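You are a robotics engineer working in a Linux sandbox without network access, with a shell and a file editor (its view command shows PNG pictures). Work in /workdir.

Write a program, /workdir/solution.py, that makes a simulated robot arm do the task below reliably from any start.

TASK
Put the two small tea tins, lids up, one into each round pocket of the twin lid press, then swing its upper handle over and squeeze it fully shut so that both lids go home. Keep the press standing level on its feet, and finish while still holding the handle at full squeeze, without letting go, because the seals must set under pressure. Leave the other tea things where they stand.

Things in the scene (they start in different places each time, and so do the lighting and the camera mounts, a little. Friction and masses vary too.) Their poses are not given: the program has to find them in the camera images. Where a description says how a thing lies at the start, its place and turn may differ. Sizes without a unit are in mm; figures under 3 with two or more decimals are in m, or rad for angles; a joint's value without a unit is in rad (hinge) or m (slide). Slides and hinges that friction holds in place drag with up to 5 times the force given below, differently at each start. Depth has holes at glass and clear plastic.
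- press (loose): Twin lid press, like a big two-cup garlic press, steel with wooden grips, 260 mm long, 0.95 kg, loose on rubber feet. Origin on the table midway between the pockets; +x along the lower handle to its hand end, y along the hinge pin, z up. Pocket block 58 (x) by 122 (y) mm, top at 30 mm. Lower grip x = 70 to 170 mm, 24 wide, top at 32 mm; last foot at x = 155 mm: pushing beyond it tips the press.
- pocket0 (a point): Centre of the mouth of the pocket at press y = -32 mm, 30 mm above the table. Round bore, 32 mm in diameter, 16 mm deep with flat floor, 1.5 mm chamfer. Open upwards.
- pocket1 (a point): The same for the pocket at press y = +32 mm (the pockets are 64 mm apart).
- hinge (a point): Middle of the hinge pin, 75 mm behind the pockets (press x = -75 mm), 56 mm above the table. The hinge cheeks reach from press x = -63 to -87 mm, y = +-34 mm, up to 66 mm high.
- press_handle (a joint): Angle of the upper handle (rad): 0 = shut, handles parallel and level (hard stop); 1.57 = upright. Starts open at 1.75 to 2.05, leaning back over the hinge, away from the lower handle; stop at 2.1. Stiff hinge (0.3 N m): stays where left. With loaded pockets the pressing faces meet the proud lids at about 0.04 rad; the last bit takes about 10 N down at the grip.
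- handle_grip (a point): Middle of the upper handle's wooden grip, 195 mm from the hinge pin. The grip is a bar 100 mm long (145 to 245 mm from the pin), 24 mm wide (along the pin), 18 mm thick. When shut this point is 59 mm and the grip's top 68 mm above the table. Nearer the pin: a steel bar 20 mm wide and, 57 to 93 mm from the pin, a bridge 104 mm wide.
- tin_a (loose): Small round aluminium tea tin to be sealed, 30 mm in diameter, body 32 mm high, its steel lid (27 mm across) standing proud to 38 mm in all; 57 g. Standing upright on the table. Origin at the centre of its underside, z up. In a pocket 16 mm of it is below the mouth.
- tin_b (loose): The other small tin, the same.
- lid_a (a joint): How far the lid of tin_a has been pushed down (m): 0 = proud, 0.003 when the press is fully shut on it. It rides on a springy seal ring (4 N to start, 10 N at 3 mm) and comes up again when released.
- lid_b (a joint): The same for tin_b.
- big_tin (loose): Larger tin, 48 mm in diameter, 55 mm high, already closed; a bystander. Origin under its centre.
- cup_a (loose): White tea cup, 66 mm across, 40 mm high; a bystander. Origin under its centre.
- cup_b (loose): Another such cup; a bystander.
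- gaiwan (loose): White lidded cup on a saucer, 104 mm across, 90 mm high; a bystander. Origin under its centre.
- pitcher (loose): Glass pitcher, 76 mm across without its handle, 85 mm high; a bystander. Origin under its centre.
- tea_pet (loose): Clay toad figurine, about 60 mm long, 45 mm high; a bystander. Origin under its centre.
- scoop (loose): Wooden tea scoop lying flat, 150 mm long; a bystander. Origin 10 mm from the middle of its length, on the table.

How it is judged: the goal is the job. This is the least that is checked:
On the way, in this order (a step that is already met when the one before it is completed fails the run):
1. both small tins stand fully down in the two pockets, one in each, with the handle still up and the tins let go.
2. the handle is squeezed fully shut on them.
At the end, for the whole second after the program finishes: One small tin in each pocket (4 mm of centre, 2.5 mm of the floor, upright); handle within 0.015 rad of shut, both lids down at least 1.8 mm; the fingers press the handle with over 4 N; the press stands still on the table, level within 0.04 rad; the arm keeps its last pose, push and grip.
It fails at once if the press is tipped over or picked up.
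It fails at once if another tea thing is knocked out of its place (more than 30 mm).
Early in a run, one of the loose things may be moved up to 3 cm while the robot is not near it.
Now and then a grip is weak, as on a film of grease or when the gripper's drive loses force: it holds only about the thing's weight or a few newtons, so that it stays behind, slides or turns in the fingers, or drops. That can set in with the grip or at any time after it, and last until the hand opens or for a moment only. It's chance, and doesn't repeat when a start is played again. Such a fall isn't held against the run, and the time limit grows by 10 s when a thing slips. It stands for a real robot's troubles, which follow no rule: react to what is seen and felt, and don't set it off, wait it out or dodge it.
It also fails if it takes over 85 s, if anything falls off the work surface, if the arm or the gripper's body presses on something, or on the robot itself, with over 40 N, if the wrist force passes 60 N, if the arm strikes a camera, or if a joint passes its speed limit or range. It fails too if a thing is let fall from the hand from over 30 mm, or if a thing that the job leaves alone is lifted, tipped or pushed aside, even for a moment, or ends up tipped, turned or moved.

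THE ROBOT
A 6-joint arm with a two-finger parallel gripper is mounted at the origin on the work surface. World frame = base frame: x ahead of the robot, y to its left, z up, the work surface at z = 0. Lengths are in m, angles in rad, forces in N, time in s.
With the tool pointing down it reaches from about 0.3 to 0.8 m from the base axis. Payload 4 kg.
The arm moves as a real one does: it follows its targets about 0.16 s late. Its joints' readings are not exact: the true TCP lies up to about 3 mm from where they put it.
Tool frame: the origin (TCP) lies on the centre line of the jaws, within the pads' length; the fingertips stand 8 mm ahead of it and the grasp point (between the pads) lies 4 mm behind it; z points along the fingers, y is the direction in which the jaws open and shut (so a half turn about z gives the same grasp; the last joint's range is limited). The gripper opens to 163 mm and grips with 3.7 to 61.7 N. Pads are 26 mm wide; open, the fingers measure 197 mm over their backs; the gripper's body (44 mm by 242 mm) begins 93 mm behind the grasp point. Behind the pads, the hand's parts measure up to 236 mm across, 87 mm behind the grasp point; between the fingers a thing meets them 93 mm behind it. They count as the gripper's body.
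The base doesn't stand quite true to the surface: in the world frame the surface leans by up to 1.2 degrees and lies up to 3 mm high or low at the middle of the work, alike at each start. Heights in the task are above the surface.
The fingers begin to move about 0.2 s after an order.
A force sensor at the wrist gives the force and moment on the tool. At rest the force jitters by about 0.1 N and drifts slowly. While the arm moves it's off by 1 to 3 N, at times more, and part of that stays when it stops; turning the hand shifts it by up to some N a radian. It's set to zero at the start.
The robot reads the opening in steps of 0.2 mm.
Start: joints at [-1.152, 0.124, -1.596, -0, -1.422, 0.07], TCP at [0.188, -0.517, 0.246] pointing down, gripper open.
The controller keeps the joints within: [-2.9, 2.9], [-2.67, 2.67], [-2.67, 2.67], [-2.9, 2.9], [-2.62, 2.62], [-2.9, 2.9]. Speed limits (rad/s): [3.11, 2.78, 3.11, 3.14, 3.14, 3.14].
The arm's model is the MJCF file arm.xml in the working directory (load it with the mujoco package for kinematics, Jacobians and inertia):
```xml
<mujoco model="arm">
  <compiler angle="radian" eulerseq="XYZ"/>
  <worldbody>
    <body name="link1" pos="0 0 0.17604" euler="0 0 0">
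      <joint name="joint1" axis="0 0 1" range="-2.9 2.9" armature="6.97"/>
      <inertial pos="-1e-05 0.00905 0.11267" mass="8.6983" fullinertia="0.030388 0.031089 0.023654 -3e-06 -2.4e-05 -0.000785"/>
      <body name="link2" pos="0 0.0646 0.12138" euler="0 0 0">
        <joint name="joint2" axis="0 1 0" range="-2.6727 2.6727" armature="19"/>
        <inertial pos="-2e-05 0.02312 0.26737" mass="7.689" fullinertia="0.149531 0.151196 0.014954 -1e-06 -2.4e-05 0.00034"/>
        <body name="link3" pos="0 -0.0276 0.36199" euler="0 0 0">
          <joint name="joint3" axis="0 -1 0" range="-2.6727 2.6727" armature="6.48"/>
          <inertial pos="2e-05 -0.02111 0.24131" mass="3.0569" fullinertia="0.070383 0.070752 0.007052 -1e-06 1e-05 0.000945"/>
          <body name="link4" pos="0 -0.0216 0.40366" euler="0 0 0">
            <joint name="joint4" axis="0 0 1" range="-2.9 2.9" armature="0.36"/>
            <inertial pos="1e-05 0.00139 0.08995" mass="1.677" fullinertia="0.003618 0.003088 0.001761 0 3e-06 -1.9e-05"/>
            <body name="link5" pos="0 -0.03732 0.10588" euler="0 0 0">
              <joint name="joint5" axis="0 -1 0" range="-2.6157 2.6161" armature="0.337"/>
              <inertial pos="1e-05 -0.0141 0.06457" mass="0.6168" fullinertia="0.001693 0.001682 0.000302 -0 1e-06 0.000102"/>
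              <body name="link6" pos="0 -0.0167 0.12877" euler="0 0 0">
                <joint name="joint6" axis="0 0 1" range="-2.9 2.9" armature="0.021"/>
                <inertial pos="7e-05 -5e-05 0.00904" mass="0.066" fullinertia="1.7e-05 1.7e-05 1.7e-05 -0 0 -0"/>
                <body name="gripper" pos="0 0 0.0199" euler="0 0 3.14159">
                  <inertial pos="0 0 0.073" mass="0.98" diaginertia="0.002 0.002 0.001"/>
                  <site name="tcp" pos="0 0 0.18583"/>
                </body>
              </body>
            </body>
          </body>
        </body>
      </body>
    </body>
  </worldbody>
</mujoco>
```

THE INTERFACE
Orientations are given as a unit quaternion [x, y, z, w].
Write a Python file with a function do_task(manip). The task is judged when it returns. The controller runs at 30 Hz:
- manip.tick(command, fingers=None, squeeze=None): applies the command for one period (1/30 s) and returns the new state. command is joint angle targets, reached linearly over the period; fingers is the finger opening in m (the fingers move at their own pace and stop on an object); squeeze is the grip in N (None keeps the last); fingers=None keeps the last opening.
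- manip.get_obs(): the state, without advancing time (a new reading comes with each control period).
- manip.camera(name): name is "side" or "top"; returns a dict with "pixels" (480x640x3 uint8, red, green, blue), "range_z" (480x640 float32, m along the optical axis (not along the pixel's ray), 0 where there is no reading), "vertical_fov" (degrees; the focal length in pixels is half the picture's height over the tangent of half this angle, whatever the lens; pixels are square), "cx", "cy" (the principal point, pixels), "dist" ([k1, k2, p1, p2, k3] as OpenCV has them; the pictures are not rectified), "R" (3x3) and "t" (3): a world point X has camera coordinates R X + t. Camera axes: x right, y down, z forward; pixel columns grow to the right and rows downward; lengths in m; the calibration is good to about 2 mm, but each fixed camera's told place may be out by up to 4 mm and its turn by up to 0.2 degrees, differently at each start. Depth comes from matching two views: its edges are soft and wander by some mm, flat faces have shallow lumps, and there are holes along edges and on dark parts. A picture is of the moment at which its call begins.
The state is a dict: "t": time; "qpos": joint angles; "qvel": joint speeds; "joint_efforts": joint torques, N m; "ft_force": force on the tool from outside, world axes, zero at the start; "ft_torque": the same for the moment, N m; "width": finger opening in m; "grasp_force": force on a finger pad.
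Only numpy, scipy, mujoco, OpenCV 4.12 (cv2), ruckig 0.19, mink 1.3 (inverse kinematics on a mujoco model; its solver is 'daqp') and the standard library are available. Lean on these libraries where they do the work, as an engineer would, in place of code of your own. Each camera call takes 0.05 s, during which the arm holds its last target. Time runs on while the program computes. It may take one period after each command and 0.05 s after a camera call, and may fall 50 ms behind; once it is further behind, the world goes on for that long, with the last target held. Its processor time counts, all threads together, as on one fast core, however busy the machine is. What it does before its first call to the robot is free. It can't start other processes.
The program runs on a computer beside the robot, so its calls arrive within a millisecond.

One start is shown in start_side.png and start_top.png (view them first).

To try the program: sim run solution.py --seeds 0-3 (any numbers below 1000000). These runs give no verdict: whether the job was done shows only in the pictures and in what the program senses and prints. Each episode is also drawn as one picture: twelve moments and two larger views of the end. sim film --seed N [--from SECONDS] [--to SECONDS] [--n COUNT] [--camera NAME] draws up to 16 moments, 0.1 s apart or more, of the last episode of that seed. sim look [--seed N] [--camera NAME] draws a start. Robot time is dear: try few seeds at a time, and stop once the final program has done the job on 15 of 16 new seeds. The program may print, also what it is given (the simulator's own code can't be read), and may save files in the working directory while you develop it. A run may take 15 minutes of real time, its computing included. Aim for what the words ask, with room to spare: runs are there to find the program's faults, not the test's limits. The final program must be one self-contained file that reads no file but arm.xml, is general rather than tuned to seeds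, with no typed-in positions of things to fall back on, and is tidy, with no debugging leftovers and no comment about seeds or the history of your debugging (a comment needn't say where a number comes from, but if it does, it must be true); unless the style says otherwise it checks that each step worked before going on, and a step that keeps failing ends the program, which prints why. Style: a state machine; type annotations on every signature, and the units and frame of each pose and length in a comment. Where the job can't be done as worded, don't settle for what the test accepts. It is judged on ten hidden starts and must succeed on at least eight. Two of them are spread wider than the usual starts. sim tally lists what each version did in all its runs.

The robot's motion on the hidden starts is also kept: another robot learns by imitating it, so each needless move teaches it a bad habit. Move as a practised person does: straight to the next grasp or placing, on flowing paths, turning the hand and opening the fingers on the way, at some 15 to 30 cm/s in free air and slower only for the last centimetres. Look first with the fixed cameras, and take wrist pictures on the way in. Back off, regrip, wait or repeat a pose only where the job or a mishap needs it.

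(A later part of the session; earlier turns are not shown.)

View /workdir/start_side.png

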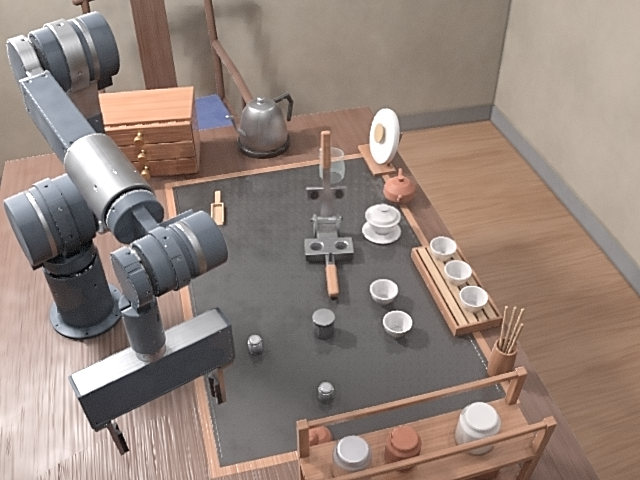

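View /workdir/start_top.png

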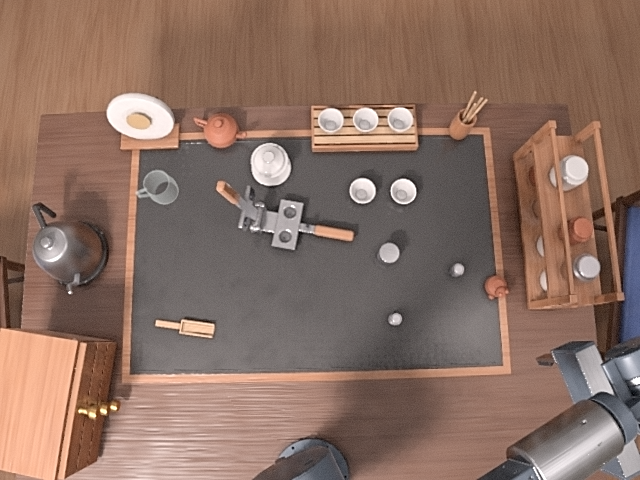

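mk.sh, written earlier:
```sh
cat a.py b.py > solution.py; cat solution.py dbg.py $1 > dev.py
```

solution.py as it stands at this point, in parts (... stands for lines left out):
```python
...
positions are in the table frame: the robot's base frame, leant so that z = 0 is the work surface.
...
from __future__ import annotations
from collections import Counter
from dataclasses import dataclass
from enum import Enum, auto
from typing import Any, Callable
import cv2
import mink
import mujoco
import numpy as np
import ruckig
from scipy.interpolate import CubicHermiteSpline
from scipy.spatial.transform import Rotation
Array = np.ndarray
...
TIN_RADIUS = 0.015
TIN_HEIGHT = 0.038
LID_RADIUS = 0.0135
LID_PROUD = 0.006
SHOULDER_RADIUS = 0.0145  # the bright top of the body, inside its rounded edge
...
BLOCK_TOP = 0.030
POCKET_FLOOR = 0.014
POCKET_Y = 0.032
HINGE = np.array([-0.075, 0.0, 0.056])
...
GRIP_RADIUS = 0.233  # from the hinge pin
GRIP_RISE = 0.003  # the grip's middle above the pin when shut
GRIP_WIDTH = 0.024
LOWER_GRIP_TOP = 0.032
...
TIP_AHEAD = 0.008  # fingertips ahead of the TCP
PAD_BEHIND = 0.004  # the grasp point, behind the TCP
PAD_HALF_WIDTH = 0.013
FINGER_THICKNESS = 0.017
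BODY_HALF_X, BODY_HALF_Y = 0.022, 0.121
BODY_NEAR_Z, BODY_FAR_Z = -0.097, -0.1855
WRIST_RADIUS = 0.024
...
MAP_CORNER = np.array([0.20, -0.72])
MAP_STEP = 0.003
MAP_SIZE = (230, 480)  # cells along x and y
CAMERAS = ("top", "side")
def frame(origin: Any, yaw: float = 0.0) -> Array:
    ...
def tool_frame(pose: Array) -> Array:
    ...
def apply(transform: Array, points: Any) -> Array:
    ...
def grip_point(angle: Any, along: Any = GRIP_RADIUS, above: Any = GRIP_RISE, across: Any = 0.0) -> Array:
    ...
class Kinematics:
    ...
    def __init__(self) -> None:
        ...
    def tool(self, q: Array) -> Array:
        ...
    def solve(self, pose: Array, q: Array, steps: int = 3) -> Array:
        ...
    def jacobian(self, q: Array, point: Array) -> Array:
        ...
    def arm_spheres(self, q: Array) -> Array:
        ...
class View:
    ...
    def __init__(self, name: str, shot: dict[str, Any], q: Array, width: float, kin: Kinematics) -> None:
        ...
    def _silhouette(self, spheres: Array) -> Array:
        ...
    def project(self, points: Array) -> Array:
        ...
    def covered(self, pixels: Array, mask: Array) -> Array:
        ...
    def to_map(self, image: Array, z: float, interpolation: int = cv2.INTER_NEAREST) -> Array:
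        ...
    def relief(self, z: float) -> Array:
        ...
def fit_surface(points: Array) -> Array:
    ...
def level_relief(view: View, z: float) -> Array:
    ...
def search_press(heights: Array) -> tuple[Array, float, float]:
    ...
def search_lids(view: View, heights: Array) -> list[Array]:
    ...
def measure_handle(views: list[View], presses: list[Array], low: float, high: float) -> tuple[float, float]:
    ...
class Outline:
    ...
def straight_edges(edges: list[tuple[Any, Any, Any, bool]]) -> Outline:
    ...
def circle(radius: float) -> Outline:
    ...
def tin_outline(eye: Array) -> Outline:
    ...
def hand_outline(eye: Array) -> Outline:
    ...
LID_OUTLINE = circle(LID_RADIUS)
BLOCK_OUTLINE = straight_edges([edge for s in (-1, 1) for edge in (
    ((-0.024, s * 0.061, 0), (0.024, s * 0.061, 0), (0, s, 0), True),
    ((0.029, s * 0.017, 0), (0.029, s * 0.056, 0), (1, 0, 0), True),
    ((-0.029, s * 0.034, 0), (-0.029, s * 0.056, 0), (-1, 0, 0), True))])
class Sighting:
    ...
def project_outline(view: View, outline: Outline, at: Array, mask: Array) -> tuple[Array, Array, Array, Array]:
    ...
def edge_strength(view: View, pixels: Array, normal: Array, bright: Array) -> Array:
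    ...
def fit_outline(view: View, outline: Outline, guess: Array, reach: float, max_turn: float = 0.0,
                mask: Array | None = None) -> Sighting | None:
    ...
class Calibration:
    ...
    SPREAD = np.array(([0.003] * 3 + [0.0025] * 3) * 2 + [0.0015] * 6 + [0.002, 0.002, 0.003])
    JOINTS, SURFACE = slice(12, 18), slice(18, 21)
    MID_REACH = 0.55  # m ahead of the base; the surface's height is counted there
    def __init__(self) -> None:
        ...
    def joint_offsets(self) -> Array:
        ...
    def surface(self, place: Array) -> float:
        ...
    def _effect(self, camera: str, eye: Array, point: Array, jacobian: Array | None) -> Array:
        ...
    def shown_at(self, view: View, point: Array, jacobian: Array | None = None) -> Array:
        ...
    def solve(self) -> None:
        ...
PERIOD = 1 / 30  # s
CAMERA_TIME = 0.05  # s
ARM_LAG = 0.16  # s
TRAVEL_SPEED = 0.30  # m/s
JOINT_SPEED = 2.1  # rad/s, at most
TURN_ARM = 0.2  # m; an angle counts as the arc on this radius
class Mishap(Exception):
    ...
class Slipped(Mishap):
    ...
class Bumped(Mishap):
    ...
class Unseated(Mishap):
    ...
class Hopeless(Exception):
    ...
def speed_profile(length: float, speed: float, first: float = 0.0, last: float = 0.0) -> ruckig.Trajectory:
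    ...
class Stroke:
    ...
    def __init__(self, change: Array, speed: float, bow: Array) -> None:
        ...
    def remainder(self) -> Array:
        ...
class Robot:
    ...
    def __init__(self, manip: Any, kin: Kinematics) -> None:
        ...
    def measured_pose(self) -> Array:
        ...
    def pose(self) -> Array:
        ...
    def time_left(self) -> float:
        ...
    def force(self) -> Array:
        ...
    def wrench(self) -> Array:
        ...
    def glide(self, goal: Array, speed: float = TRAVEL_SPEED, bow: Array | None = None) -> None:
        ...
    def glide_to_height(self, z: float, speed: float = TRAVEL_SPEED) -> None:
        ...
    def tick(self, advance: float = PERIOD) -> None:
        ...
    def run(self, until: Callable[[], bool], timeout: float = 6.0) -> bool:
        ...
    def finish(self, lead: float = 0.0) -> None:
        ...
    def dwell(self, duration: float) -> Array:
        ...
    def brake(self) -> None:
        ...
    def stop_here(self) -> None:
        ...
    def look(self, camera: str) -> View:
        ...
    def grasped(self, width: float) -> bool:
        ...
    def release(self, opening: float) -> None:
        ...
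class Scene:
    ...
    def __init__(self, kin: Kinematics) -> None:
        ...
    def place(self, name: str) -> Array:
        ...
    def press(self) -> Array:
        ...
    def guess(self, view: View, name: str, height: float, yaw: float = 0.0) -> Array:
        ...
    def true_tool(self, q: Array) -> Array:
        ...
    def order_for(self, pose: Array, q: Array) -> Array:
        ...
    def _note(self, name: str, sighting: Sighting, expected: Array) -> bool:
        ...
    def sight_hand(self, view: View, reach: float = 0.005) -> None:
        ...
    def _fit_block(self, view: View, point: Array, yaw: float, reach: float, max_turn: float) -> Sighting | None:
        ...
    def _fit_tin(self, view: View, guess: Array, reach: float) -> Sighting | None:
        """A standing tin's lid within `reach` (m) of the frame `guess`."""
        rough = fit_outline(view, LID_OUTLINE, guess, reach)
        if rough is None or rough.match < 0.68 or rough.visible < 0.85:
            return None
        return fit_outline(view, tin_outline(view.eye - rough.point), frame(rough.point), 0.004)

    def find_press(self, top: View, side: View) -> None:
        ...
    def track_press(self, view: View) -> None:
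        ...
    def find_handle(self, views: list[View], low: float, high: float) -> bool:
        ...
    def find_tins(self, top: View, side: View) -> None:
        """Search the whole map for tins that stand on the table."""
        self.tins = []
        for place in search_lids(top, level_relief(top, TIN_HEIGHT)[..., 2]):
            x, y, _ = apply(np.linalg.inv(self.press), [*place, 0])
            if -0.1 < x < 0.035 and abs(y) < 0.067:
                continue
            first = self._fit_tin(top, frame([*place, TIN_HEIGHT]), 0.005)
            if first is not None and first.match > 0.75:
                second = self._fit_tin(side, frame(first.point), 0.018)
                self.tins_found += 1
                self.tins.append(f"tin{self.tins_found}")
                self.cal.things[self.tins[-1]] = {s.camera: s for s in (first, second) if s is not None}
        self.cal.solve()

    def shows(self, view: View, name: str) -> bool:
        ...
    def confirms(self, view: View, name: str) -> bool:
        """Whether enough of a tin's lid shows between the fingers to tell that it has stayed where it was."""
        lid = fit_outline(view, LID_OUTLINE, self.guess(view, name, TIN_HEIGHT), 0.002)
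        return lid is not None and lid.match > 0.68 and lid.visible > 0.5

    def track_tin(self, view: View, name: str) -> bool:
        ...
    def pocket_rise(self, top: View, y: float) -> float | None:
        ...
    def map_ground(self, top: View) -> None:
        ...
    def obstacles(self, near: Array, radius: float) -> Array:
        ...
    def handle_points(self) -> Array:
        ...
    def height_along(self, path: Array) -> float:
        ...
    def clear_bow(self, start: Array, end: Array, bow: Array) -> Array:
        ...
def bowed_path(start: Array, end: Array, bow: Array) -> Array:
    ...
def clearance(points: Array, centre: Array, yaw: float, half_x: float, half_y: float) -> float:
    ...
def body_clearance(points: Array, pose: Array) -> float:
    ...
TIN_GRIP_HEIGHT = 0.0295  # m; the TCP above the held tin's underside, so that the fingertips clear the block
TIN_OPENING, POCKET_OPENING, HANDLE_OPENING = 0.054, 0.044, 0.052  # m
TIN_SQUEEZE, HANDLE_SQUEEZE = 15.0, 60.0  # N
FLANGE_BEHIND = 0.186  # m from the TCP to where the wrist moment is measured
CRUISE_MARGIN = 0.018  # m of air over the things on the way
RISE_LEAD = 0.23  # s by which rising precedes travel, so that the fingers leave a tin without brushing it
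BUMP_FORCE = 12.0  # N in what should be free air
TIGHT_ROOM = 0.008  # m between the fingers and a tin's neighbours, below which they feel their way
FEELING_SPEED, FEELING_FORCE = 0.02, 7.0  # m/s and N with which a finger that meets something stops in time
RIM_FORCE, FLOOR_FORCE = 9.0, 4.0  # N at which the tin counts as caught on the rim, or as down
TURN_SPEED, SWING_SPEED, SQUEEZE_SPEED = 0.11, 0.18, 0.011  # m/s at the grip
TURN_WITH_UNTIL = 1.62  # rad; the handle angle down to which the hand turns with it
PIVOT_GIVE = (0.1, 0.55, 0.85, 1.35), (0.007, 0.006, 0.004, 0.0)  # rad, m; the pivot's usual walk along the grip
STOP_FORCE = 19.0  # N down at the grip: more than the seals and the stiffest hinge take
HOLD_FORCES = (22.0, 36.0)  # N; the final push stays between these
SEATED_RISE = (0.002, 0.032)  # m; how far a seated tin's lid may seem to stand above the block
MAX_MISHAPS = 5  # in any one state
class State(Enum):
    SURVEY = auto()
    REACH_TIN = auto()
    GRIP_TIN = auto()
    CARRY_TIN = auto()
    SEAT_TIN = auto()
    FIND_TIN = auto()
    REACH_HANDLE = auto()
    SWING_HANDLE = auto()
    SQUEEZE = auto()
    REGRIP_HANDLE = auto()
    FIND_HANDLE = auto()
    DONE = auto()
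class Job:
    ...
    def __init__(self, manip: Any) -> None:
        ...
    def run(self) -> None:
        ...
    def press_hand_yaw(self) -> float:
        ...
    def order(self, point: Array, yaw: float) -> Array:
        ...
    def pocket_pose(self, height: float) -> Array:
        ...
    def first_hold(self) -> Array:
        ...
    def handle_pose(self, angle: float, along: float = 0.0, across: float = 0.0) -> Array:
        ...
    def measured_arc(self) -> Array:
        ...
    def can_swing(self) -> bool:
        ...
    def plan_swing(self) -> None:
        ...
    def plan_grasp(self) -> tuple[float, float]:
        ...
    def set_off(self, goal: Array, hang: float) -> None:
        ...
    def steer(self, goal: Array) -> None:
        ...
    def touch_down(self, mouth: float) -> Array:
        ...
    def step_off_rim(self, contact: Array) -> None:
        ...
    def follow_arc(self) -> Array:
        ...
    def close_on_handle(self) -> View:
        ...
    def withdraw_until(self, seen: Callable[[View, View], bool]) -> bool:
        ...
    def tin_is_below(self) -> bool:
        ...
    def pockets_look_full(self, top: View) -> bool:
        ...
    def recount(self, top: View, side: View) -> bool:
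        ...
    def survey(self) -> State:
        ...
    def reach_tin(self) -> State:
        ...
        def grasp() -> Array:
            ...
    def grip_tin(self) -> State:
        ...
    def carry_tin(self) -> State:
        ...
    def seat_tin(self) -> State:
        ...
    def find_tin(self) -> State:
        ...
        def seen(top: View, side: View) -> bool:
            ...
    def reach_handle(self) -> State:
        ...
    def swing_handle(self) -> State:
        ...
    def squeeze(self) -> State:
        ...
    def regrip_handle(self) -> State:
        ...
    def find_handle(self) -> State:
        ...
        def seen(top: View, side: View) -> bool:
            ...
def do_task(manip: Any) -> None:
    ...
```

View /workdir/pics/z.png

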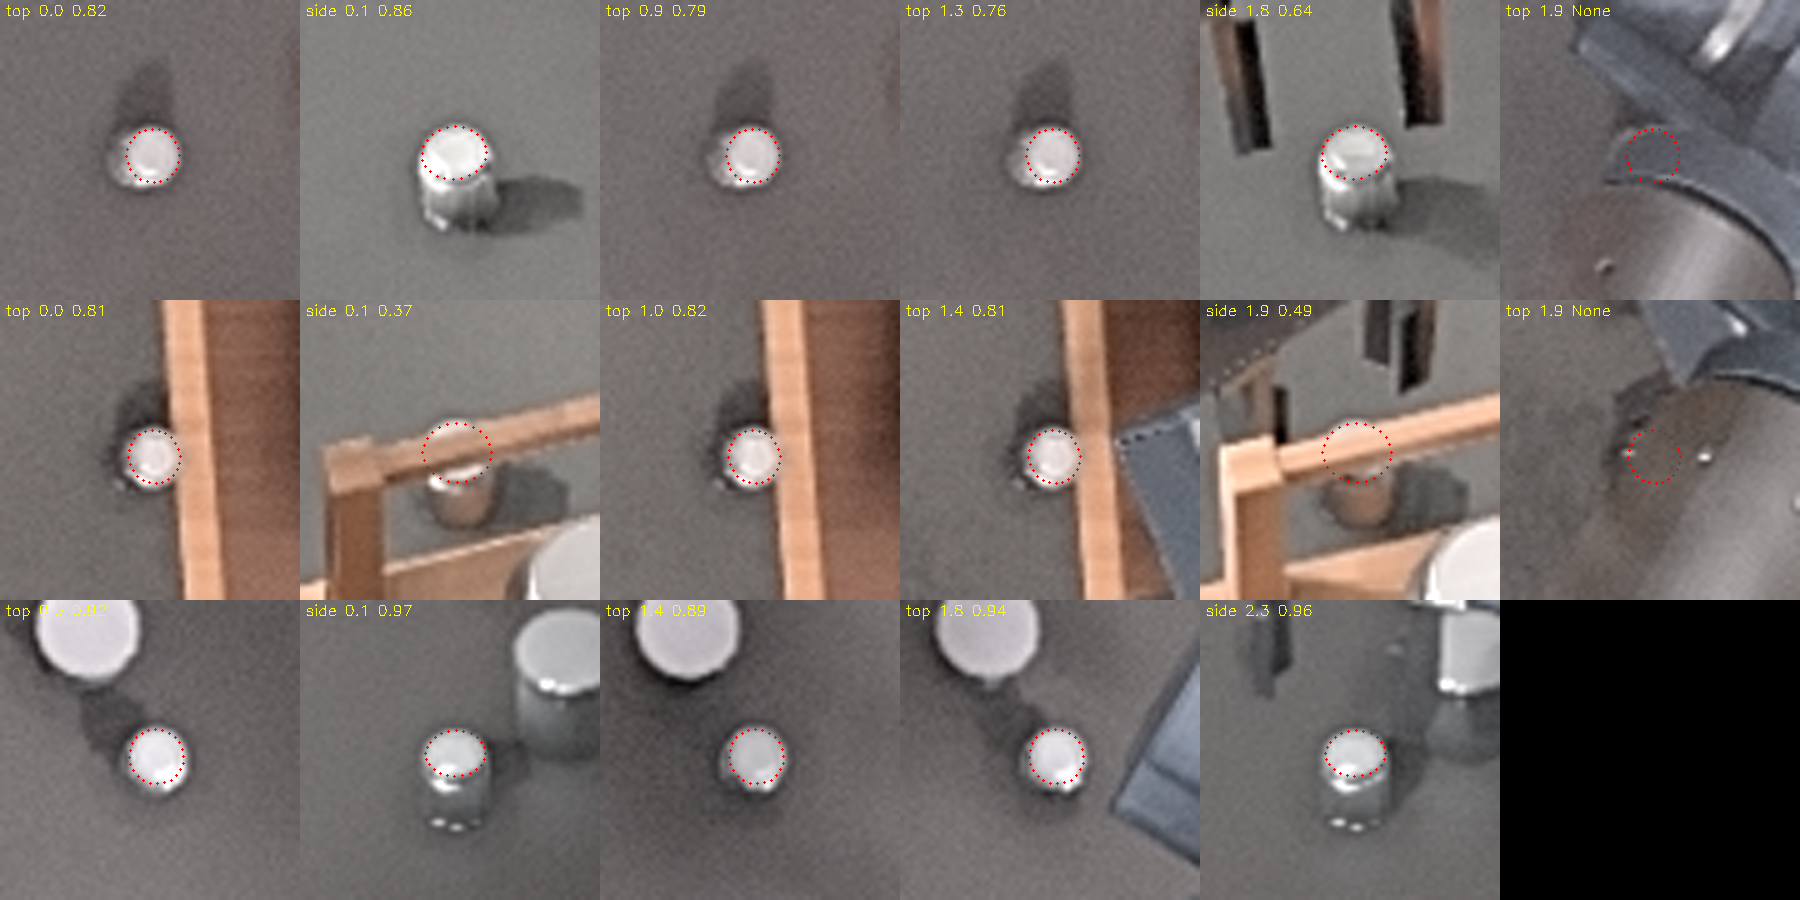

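```bash
cd /workdir && cat > mg.py <<'E'
import pickle,glob
import solution as S
from solution import *
for f in sorted(glob.glob('data/r*.pkl')):
    try: d=pickle.load(open(f,'rb'))
    except Exception: continue
    s=d['shots']
    class M:
        def get_obs(_): return s[0][2]
        def camera(_,n): return [x[3] for x in s[:2] if x[1]==n][0]
    j=Job(M());top,side=j.first_views;j.survey();sc=j.scene
    pm=search_press(level_relief(top,BLOCK_TOP)[...,2])[2];out=[]
    H=level_relief(top,TIN_HEIGHT)[...,2]
    rgb=top.to_map(top.rgb,TIN_HEIGHT,cv2.INTER_LINEAR).astype(np.float32);radius=np.hypot(*np.meshgrid(*[np.arange(-9,10)*MAP_STEP]*2))
    disc,ring=(np.float32(m/m.sum()) for m in (radius<0.011,(radius>0.019)&(radius<0.025)));h=np.nan_to_num(H,nan=.02)
    C=cv2.filter2D(rgb.min(2),-1,disc-ring);T=cv2.filter2D(h,-1,disc);A=cv2.filter2D(h,-1,ring);TI=cv2.filter2D(rgb[...,0]-rgb[...,2],-1,disc)
    for p in search_lids(top,H):
        x,y,_=apply(np.linalg.inv(sc.press),[*p,0])
        if -0.1<x<0.035 and abs(y)<0.067: continue
        r=fit_outline(top,LID_OUTLINE,frame([*p,TIN_HEIGHT]),.005);t=r and fit_outline(top,tin_outline(top.eye-r.point),frame(r.point),.004)
        u,v=np.rint((p-MAP_CORNER)/MAP_STEP).astype(int)
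        if r: out.append('%s%.2f/%.2f c%.0f h%.0f-%.0f t%.0f'%('' if min(np.linalg.norm(sc.place(n)[:2]-p) for n in sc.tins)<.01 else 'X',r.match,t.match,C[v,u],T[v,u]*1e3,A[v,u]*1e3,TI[v,u]))
    P=[sc.guess(v,"press",BLOCK_TOP,sc.press_yaw)@frame([0,0,-BLOCK_TOP]) for v in(top,side)]
    print(f[6:11],'press %.2f'%pm,['%.2f'%x.match for x in sc.cal.things['press'].values()],'hand',['%.2f'%x[0].match for x in sc.cal.hand],'hdl %.2f'%measure_handle([top,side],P,1.65,2.15)[1],*out,sep=' ')
E
python mg.py | tr -d "'"
```

```text
21364 press 1.53 [0.99, 0.98] hand [0.82] hdl 0.86 0.94/0.99 c141 h32-5 t7 0.88/0.99 c137 h33-9 t6 X0.39/0.47 c95 h32-14 t17 X0.44/0.56 c85 h20-9 t18 X0.42/0.51 c82 h18-7 t17
27870 press 1.47 [0.99, 0.98] hand [0.82] hdl 1.02 0.94/0.98 c147 h30-4 t3 0.80/0.99 c146 h32-5 t3 X0.47/0.61 c95 h18-7 t9
30004 press 1.44 [0.99, 0.97] hand [0.86] hdl 0.90 0.85/0.99 c134 h27-2 t5 0.91/1.00 c126 h35-4 t5 X0.37/0.41 c93 h36-18 t19
3116. press 1.44 [0.99, 0.96] hand [0.79] hdl 0.69 0.98/0.99 c148 h27-4 t3 0.94/0.99 c145 h29-5 t5 X0.43/0.60 c92 h23-8 t14
31554 press 1.44 [0.99, 0.97] hand [0.80] hdl 1.03 0.89/0.99 c154 h31-5 t6 0.84/0.99 c151 h27-3 t1 X0.46/0.61 c100 h19-7 t7 X0.38/0.46 c99 h39-20 t11
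32248 press 1.51 [1.00, 0.98] hand [0.84] hdl 0.76 0.92/0.99 c137 h32-6 t9 0.98/0.99 c132 h31-7 t8
36572 press 1.51 [1.00, 1.00] hand [0.87] hdl 0.84 0.96/0.98 c130 h28-2 t6 0.87/0.98 c128 h34-9 t7 X0.51/0.56 c99 h17-7 t15 X0.28/0.36 c83 h29-14 t22
39133 press 1.48 [0.99, 0.98] hand [0.85] hdl 0.89 0.91/0.99 c122 h34-5 t6 0.81/0.98 c116 h33-4 t6 X0.41/0.63 c88 h21-8 t7 X0.33/0.18 c85 h34-18 t11 X0.43/0.62 c80 h20-8 t7
39577 press 1.50 [1.00, 0.99] hand [0.80] hdl 0.84 0.89/0.99 c139 h30-3 t10 0.93/0.99 c137 h31-4 t8 X0.49/0.48 c72 h22-8 t8
39617 press 1.47 [0.99, 0.98] hand [0.85] hdl 0.97 0.88/0.99 c136 h31-5 t3 0.89/0.99 c122 h31-5 t3 X0.36/0.51 c82 h21-11 t8 X0.36/0.47 c81 h19-9 t8
46029 press 1.47 [0.99, 0.99] hand [0.58] hdl 1.02 0.90/0.99 c141 h24-1 t-1 0.91/0.99 c131 h30-4 t-2
48483 press 1.45 [0.99, 0.98] hand [0.84] hdl 0.83 0.95/0.99 c144 h33-6 t4 0.85/0.99 c137 h25-2 t6 X0.40/0.44 c90 h33-18 t24 X0.33/0.12 c81 h40-19 t20
53783 press 1.53 [0.97, 0.98] hand [0.80] hdl 0.92 0.94/0.97 c139 h27-3 t1 0.88/0.99 c136 h33-4 t0 X0.39/0.64 c72 h22-9 t8 X0.30/0.37 c69 h27-13 t19
53837 press 1.49 [0.99, 0.94] hand [0.83] hdl 0.89 0.91/0.99 c141 h25-1 t1 0.95/0.99 c126 h30-1 t1 X0.32/0.37 c97 h40-20 t21 X0.40/0.54 c95 h22-10 t8
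54414 press 1.53 [0.99, 0.96] hand [0.88] hdl 0.77 0.88/0.99 c137 h29-4 t4 0.87/0.99 c136 h36-5 t3 X0.35/0.46 c101 h41-17 t14
56732 press 1.50 [0.99, 0.96] hand [0.77] hdl 0.80 0.89/0.97 c128 h32-5 t2 0.95/0.98 c123 h30-3 t1 X0.43/0.54 c92 h25-11 t9 X0.35/0.48 c89 h21-11 t10
75057 press 1.51 [0.99, 0.99] hand [0.78, 0.53] hdl 0.82 0.92/0.99 c128 h27-5 t5 0.82/0.97 c123 h29-3 t4 X0.39/0.55 c69 h19-7 t13
76043 press 1.45 [0.99, 0.98] hand [0.83, 0.51] hdl 0.90 0.92/0.97 c129 h24-2 t14 0.86/0.98 c122 h24-1 t13 X0.35/0.18 c90 h31-15 t16 X0.38/0.51 c88 h19-8 t13
77305 press 1.49 [0.99, 0.99] hand [0.62] hdl 0.89 0.87/0.98 c127 h31-9 t7 0.93/0.98 c125 h33-6 t9 X0.40/0.41 c79 h35-19 t29
78520 press 1.47 [0.99, 0.98] hand [0.84] hdl 0.90 0.98/0.99 c143 h27-5 t2 0.96/0.95 c122 h34-6 t2 X0.37/0.42 c102 h34-19 t14 X0.51/0.58 c97 h21-9 t7 X0.46/0.52 c97 h21-8 t7
89259 press 1.43 [0.99, 0.96] hand [0.85] hdl 0.89 0.93/0.96 c127 h33-7 t11 0.81/0.79 c117 h31-7 t15 X0.38/0.55 c75 h20-8 t19 X0.41/0.58 c67 h22-8 t19
91471 press 1.56 [1.00, 0.99] hand [0.82] hdl 1.09 0.83/0.99 c147 h30-4 t5 0.84/0.99 c142 h30-4 t8 X0.34/0.53 c92 h20-9 t16 X0.39/0.58 c90 h24-11 t14
```

```bash
cd /workdir && sed -i 's/rough.match < 0.68 or/rough.match < 0.66 or/; s/first.match > 0.75:/first.match > 0.65:/; s/lid.match > 0.68 and/lid.match > 0.56 and/' b.py && sh mk.sh; awk 'length>120{print FNR": "length}' solution.py; md5sum solution.py; sim run solution.py --seeds 200-203 | grep -v drawn
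```

```text
e9fb2fed4a20dcab2115091a200afef8  solution.py
seed 200: ran (22.62 s, 0.23 s of it while the program computed)
  peaks (forces smoothed over 0.04 s; joint_speed as a share of its limit): {'wrist_N': 29.05, 'joint_speed': 0.26}
  printed:
    21.3 s: holding the handle shut with 28 N, pads at -0.039 rad
seed 201: ran (23.26 s, 0.23 s of it while the program computed)
  peaks (forces smoothed over 0.04 s; joint_speed as a share of its limit): {'wrist_N': 28.23, 'joint_speed': 0.2}
  printed:
    22.0 s: holding the handle shut with 28 N, pads at -0.043 rad
seed 202: ran (22.09 s, 0.23 s of it while the program computed)
  peaks (forces smoothed over 0.04 s; joint_speed as a share of its limit): {'wrist_N': 26.38, 'joint_speed': 0.3}
  printed:
    20.8 s: holding the handle shut with 24 N, pads at -0.033 rad
seed 203: ran (22.42 s, 0.23 s of it while the program computed)
  peaks (forces smoothed over 0.04 s; joint_speed as a share of its limit): {'wrist_N': 28.85, 'joint_speed': 0.32}
  printed:
    21.1 s: holding the handle shut with 26 N, pads at -0.033 rad
4 run
```

```bash
cd /workdir && sim run solution.py --seeds 204-207 | grep -v drawn; sim film --seed 200 --from 16 --to 16.1 --n 1 --camera top; python -c "
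import cv2,glob,os
f=max(glob.glob('pics/part*'),key=os.path.getmtime);print(f,cv2.imread(f).shape)"
```

```text
seed 204: ran (25.37 s, 0.23 s of it while the program computed)
  peaks (forces smoothed over 0.04 s; joint_speed as a share of its limit): {'wrist_N': 28.98, 'joint_speed': 0.3}
  printed:
    24.1 s: holding the handle shut with 28 N, pads at -0.020 rad
seed 205: ran (22.55 s, 0.22 s of it while the program computed)
  peaks (forces smoothed over 0.04 s; joint_speed as a share of its limit): {'wrist_N': 30.0, 'joint_speed': 0.42}
  printed:
    21.2 s: holding the handle shut with 27 N, pads at -0.042 rad
seed 206: ran (23.92 s, 0.22 s of it while the program computed)
  peaks (forces smoothed over 0.04 s; joint_speed as a share of its limit): {'wrist_N': 28.98, 'joint_speed': 0.26}
  printed:
    22.6 s: holding the handle shut with 27 N, pads at -0.047 rad
seed 207: ran (23.31 s, 0.21 s of it while the program computed)
  peaks (forces smoothed over 0.04 s; joint_speed as a share of its limit): {'wrist_N': 31.65, 'joint_speed': 0.28}
  printed:
    22.0 s: holding the handle shut with 31 N, pads at -0.029 rad
4 run
picture: /workdir/pics/part_8_200.png
pics/part_8_200.png (450, 1200, 3)
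```

```bash
cd /workdir && sim run solution.py --seeds 208-211 | grep -v drawn
```

View /workdir/pics/part_8_200.png

```text
seed 208: ran (22.52 s, 0.23 s of it while the program computed)
  peaks (forces smoothed over 0.04 s; joint_speed as a share of its limit): {'wrist_N': 27.1, 'joint_speed': 0.25}
  printed:
    21.2 s: holding the handle shut with 24 N, pads at -0.053 rad
seed 209: ran (22.02 s, 0.22 s of it while the program computed)
  peaks (forces smoothed over 0.04 s; joint_speed as a share of its limit): {'wrist_N': 28.14, 'joint_speed': 0.42}
  printed:
    20.7 s: holding the handle shut with 27 N, pads at -0.037 rad
seed 210: ran (33.07 s, 0.22 s of it while the program computed)
  peaks (forces smoothed over 0.04 s; joint_speed as a share of its limit): {'wrist_N': 29.21, 'joint_speed': 0.54}
  printed:
    3.7 s, CARRY_TIN: the thing has left the fingers
    8.6 s, CARRY_TIN: the thing has left the fingers
    31.8 s: holding the handle shut with 26 N, pads at -0.019 rad
seed 211: ran (23.35 s, 0.22 s of it while the program computed)
  peaks (forces smoothed over 0.04 s; joint_speed as a share of its limit): {'wrist_N': 27.78, 'joint_speed': 0.32}
  printed:
    22.1 s: holding the handle shut with 26 N, pads at -0.042 rad
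4 run
```

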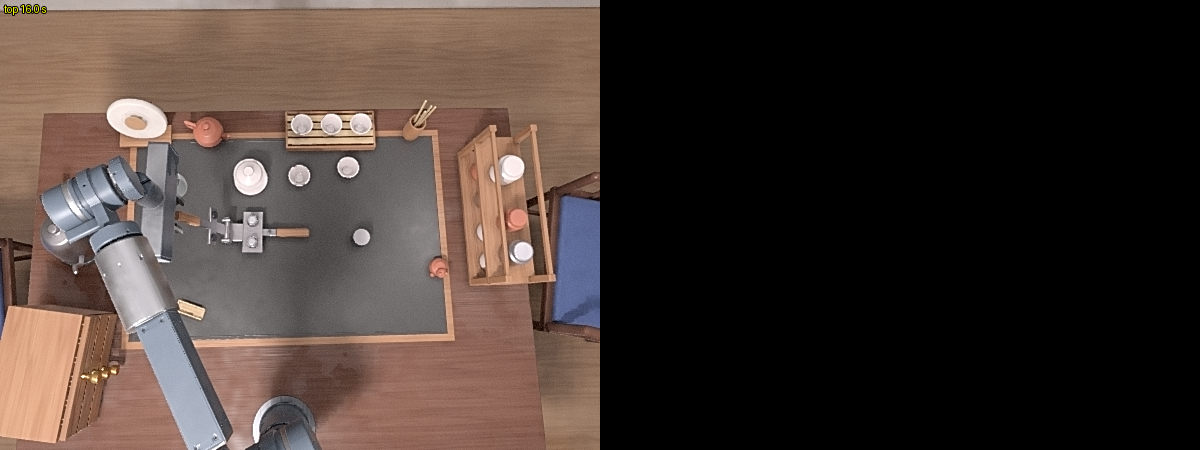

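```bash
cd /workdir && sim run solution.py --seeds 212-215 | tee last.txt | grep -v drawn
```

```text
seed 212: ran (23.88 s, 0.22 s of it while the program computed)
  peaks (forces smoothed over 0.04 s; joint_speed as a share of its limit): {'wrist_N': 28.92, 'joint_speed': 0.6}
  printed:
    22.6 s: holding the handle shut with 27 N, pads at -0.019 rad
seed 213: ran (23.44 s, 0.21 s of it while the program computed)
  peaks (forces smoothed over 0.04 s; joint_speed as a share of its limit): {'wrist_N': 30.42, 'joint_speed': 0.34}
  printed:
    22.1 s: holding the handle shut with 27 N, pads at -0.022 rad
seed 214: ran (22.88 s, 0.22 s of it while the program computed)
  peaks (forces smoothed over 0.04 s; joint_speed as a share of its limit): {'wrist_N': 26.19, 'joint_speed': 0.39}
  printed:
    21.6 s: holding the handle shut with 26 N, pads at -0.044 rad
seed 215: ran (24.04 s, 0.21 s of it while the program computed)
  peaks (forces smoothed over 0.04 s; joint_speed as a share of its limit): {'wrist_N': 29.43, 'joint_speed': 0.3}
  printed:
    22.7 s: holding the handle shut with 29 N, pads at -0.043 rad
4 run
```

```bash
cd /workdir && cat > mont.py <<'E'
import subprocess,cv2,numpy as np,glob,os
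T=dict(zip(range(200,216),(21.3,22,20.8,21.1,24.1,21.2,22.6,22,21.2,20.7,31.8,22.1,22.6,22.1,21.6,22.7)));A=[];B=[]
for s,t in T.items():
    f=subprocess.run(f'sim film --seed {s} --from {t-5:.1f} --to {t-4.9:.1f} --n 1 --camera top',shell=True,capture_output=True,text=True).stdout.split()[-1]
    im=cv2.resize(cv2.imread(f)[150:300,190:370],None,fx=2.6,fy=2.6,interpolation=cv2.INTER_CUBIC);cv2.putText(im,str(s),(5,20),0,.7,(0,255,255),2);A.append(im)
    e=cv2.imread(max(glob.glob(f'pics/film_*_{s}.png'),key=os.path.getmtime))[780:1060,740:1090];cv2.putText(e,str(s),(5,20),0,.7,(0,255,255),2);B.append(e)
for n,X in(('za',A),('zb',B)): cv2.imwrite(f'pics/{n}.png',np.vstack([np.hstack(X[i:i+4]) for i in range(0,16,4)]))
E
python mont.py; sim tally | tail -14; md5sum solution.py; sim film --seed 210 --from 3 --to 12 --n 12 --camera side
```

View /workdir/pics/za.png

View /workdir/pics/zb.png

```text
versions 1-13: 31 runs
version 14, dev.py: 1 runs, on seeds 4; peak wrist force 30 N, highest fall 0 mm, largest shift of a thing to be left alone 0 mm
version 15, dev.py: 2 runs, on seeds 9-10; peak wrist force 68 N, highest fall 67 mm, largest shift of a thing to be left alone 2 mm
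version 16, dev.py: 1 runs, on seeds 11; peak wrist force 31 N, highest fall 0 mm, largest shift of a thing to be left alone 0 mm
version 17, dev.py: 2 runs, on seeds 12-13; peak wrist force 30 N, highest fall 0 mm, largest shift of a thing to be left alone 0 mm
version 18, dev.py: 1 runs, on seeds 11; peak wrist force 32 N, highest fall 0 mm, largest shift of a thing to be left alone 0 mm
version 19, dev.py: 1 runs, on seeds 14; peak wrist force 32 N, highest fall 1 mm, largest shift of a thing to be left alone 0 mm
version 20, dev.py: 4 runs, on seeds 15-18; peak wrist force 43 N, highest fall 0 mm, largest shift of a thing to be left alone 0 mm
version 21, dev.py: 2 runs, on seeds 15,18; peak wrist force 32 N, highest fall 0 mm, largest shift of a thing to be left alone 0 mm
version 22, solution.py: 4 runs, on seeds 100-103; peak wrist force 69 N, highest fall 0 mm, largest shift of a thing to be left alone 0 mm
version 23, dev.py: 1 runs, on seeds 100; peak wrist force 33 N, highest fall 0 mm, largest shift of a thing to be left alone 0 mm
version 24, dev.py: 3 runs, on seeds 20-22; peak wrist force 30 N, highest fall 0 mm, largest shift of a thing to be left alone 0 mm
version 25, solution.py as it stands: 16 runs, on seeds 200-215; peak wrist force 32 N, highest fall 0 mm, largest shift of a thing to be left alone 0 mm
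e9fb2fed4a20dcab2115091a200afef8  solution.py
picture: /workdir/pics/part_25_210.png
```

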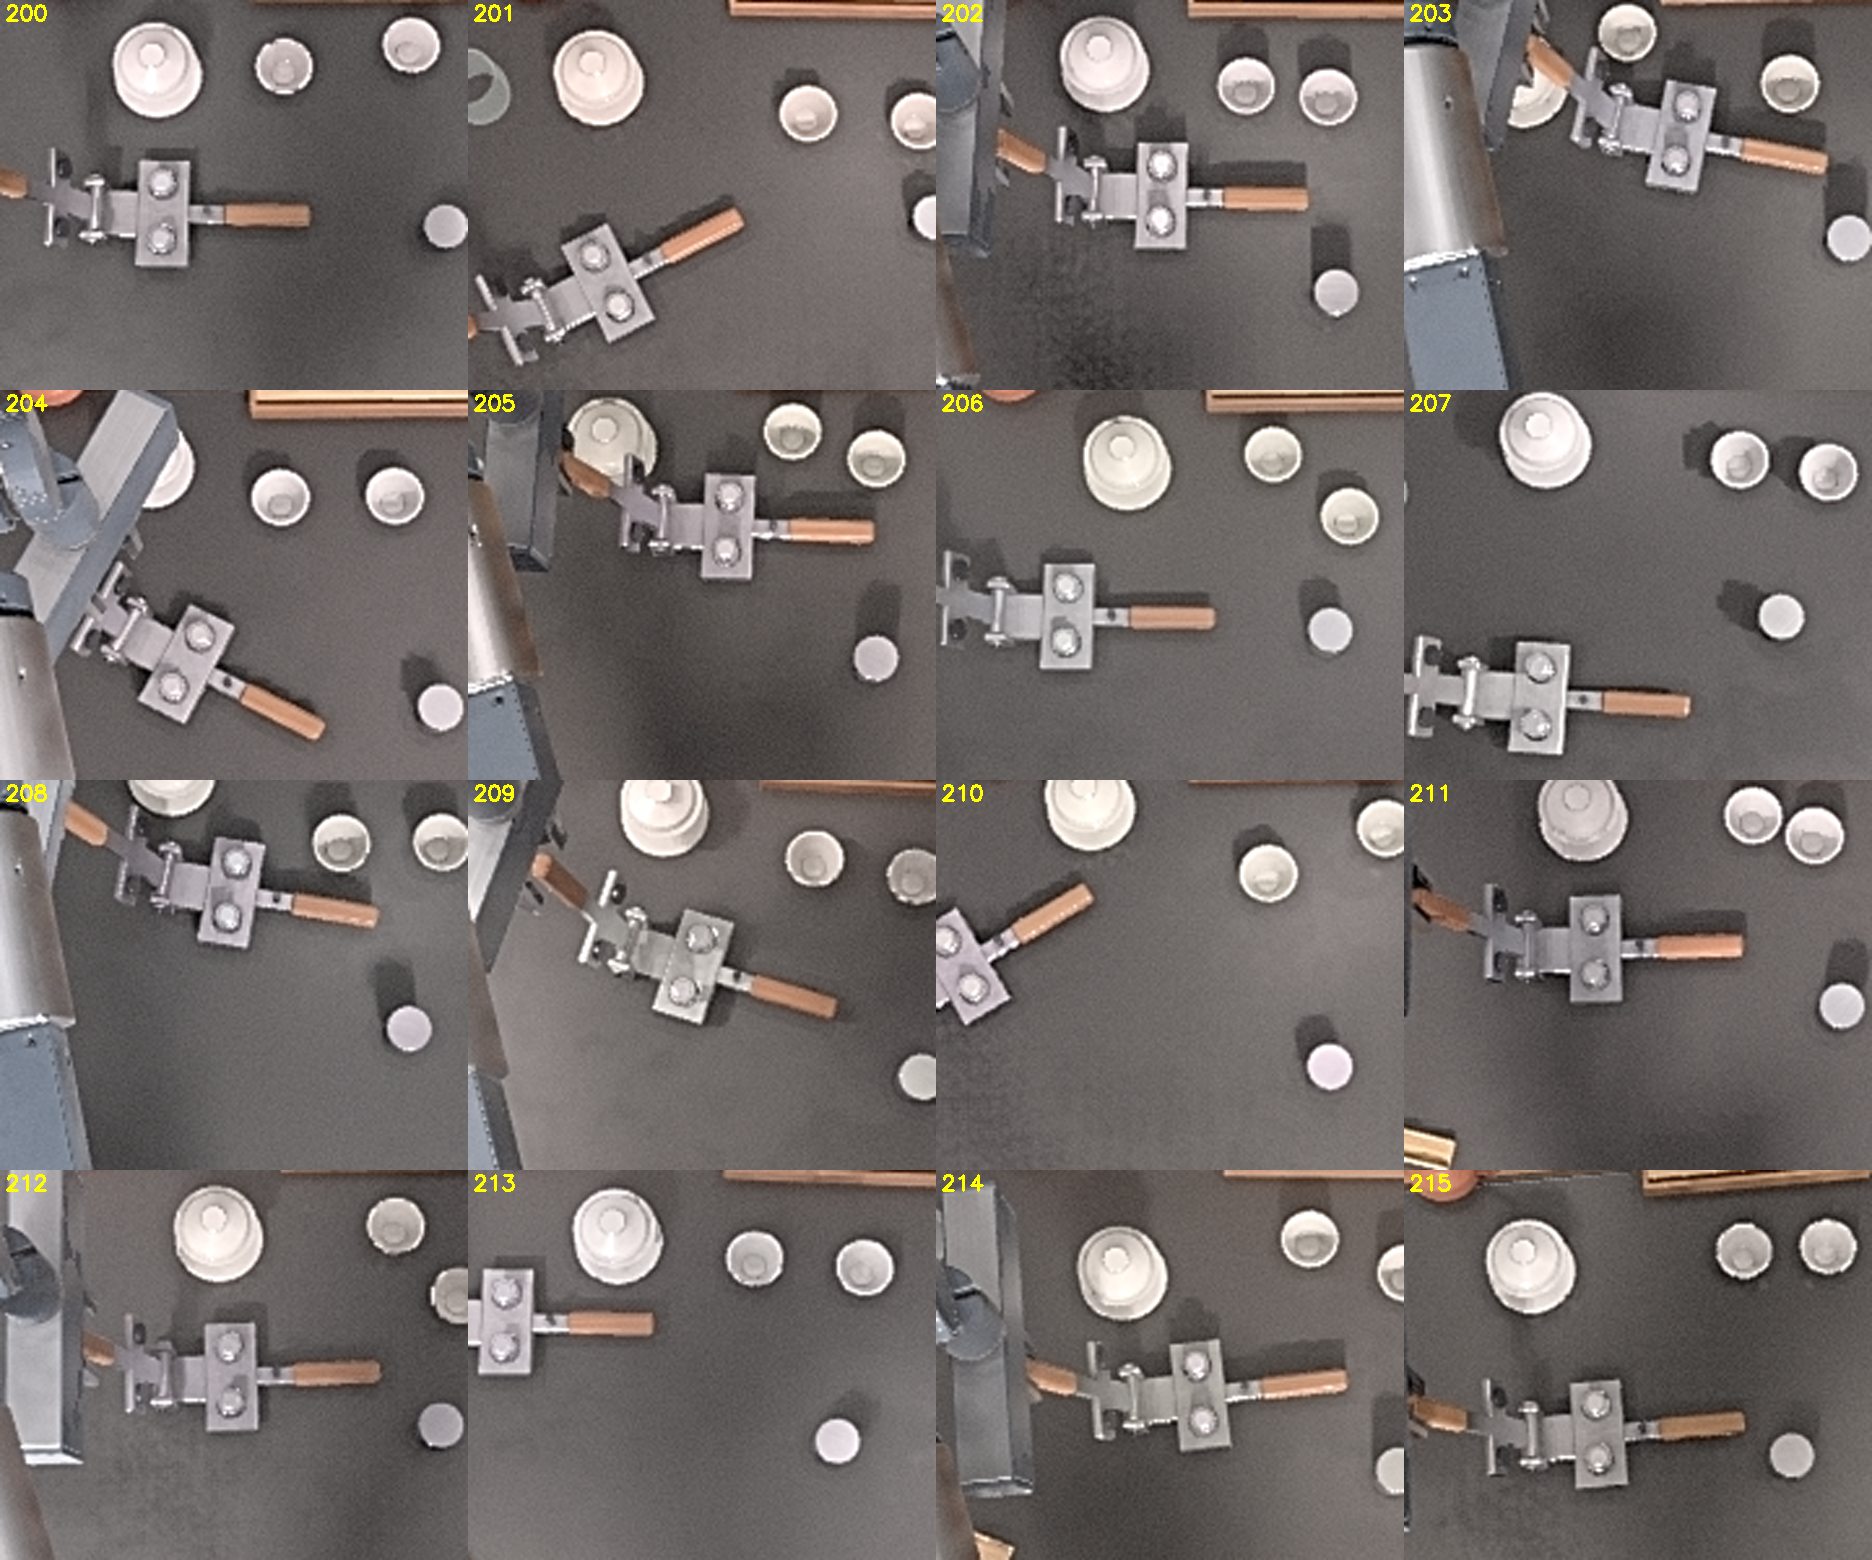

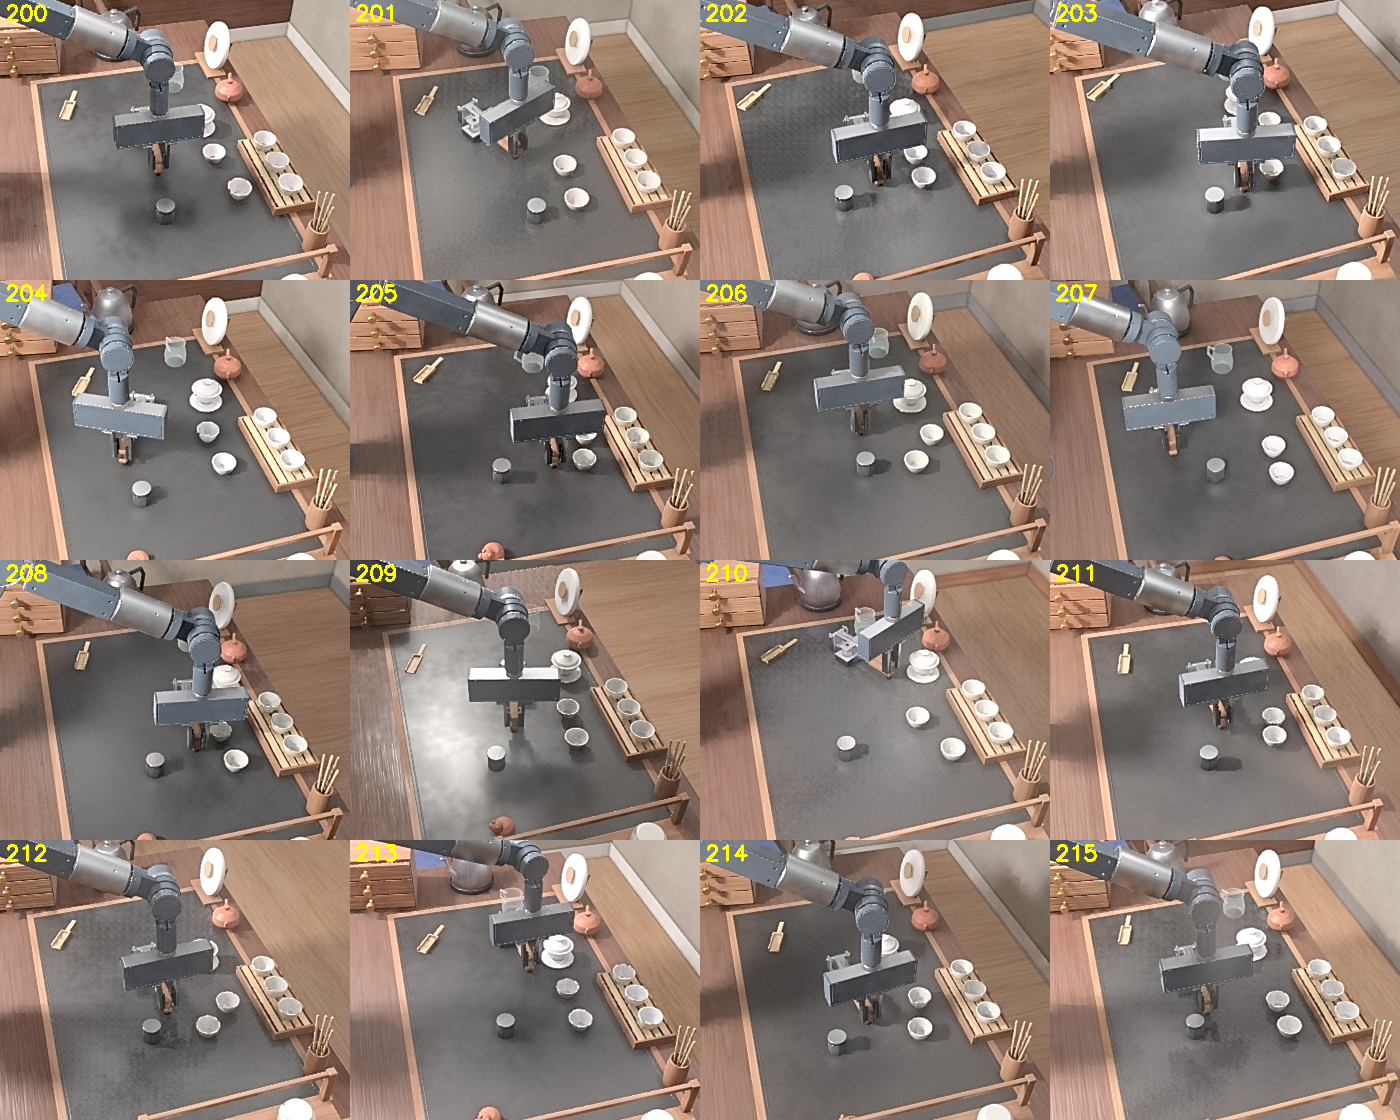

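View /workdir/pics/part_25_210.png

```bash
cd /workdir && python - <<'E'
import ast,re
src=open('solution.py').read()
for n in ast.walk(ast.parse(src)):
    if isinstance(n,ast.FunctionDef):
        if n.returns is None or any(a.annotation is None and a.arg!='self' for a in n.args.args): print('unannotated',n.name)
        if not n.name.startswith('__') and n.name!='do_task' and len(re.findall(r'\b'+n.name+r'\b',src))<2: print('unused',n.name)
print(len(src.splitlines()),'lines')
E
grep -nE "seed|debug|open\(|pickle|print\(" solution.py; md5sum solution.py
```

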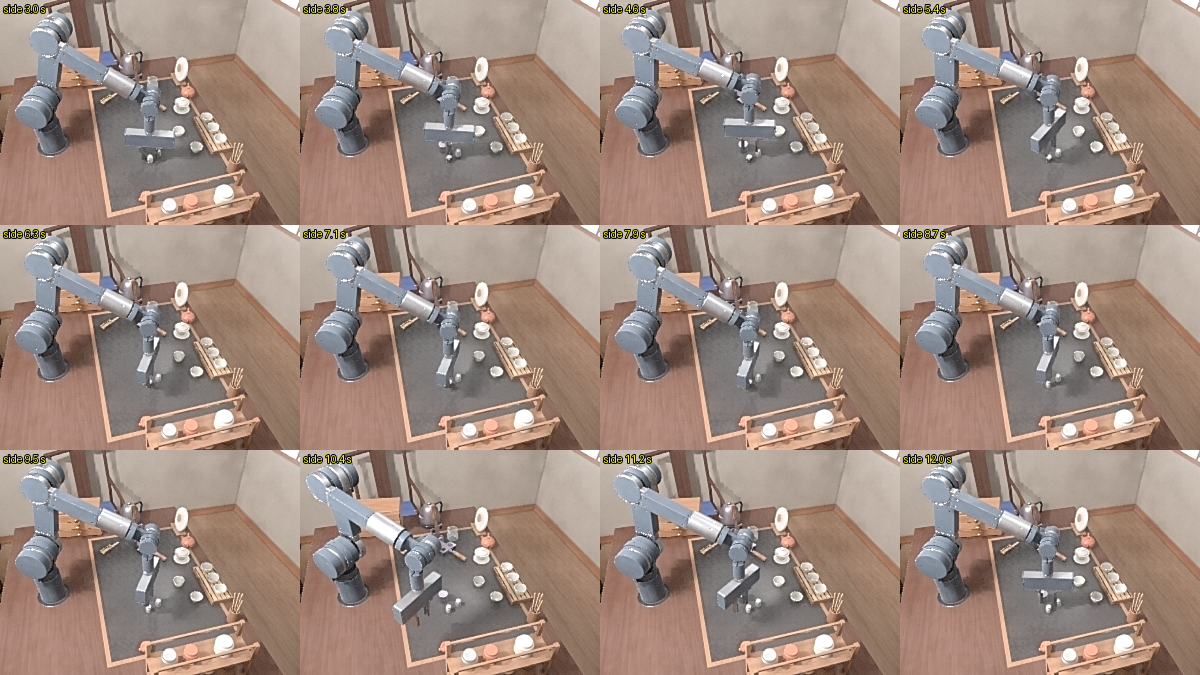

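```text
1440 lines
951:                print(f"{self.robot.state['t']:.1f} s, {state.name}: {mishap}")
1402:                print(f"{robot.state['t']:.1f} s: holding the handle shut with {push:.0f} N, pads at {angle:.3f} rad")
1440:        print(f"Stopped: {reason}")
e9fb2fed4a20dcab2115091a200afef8  solution.py
```

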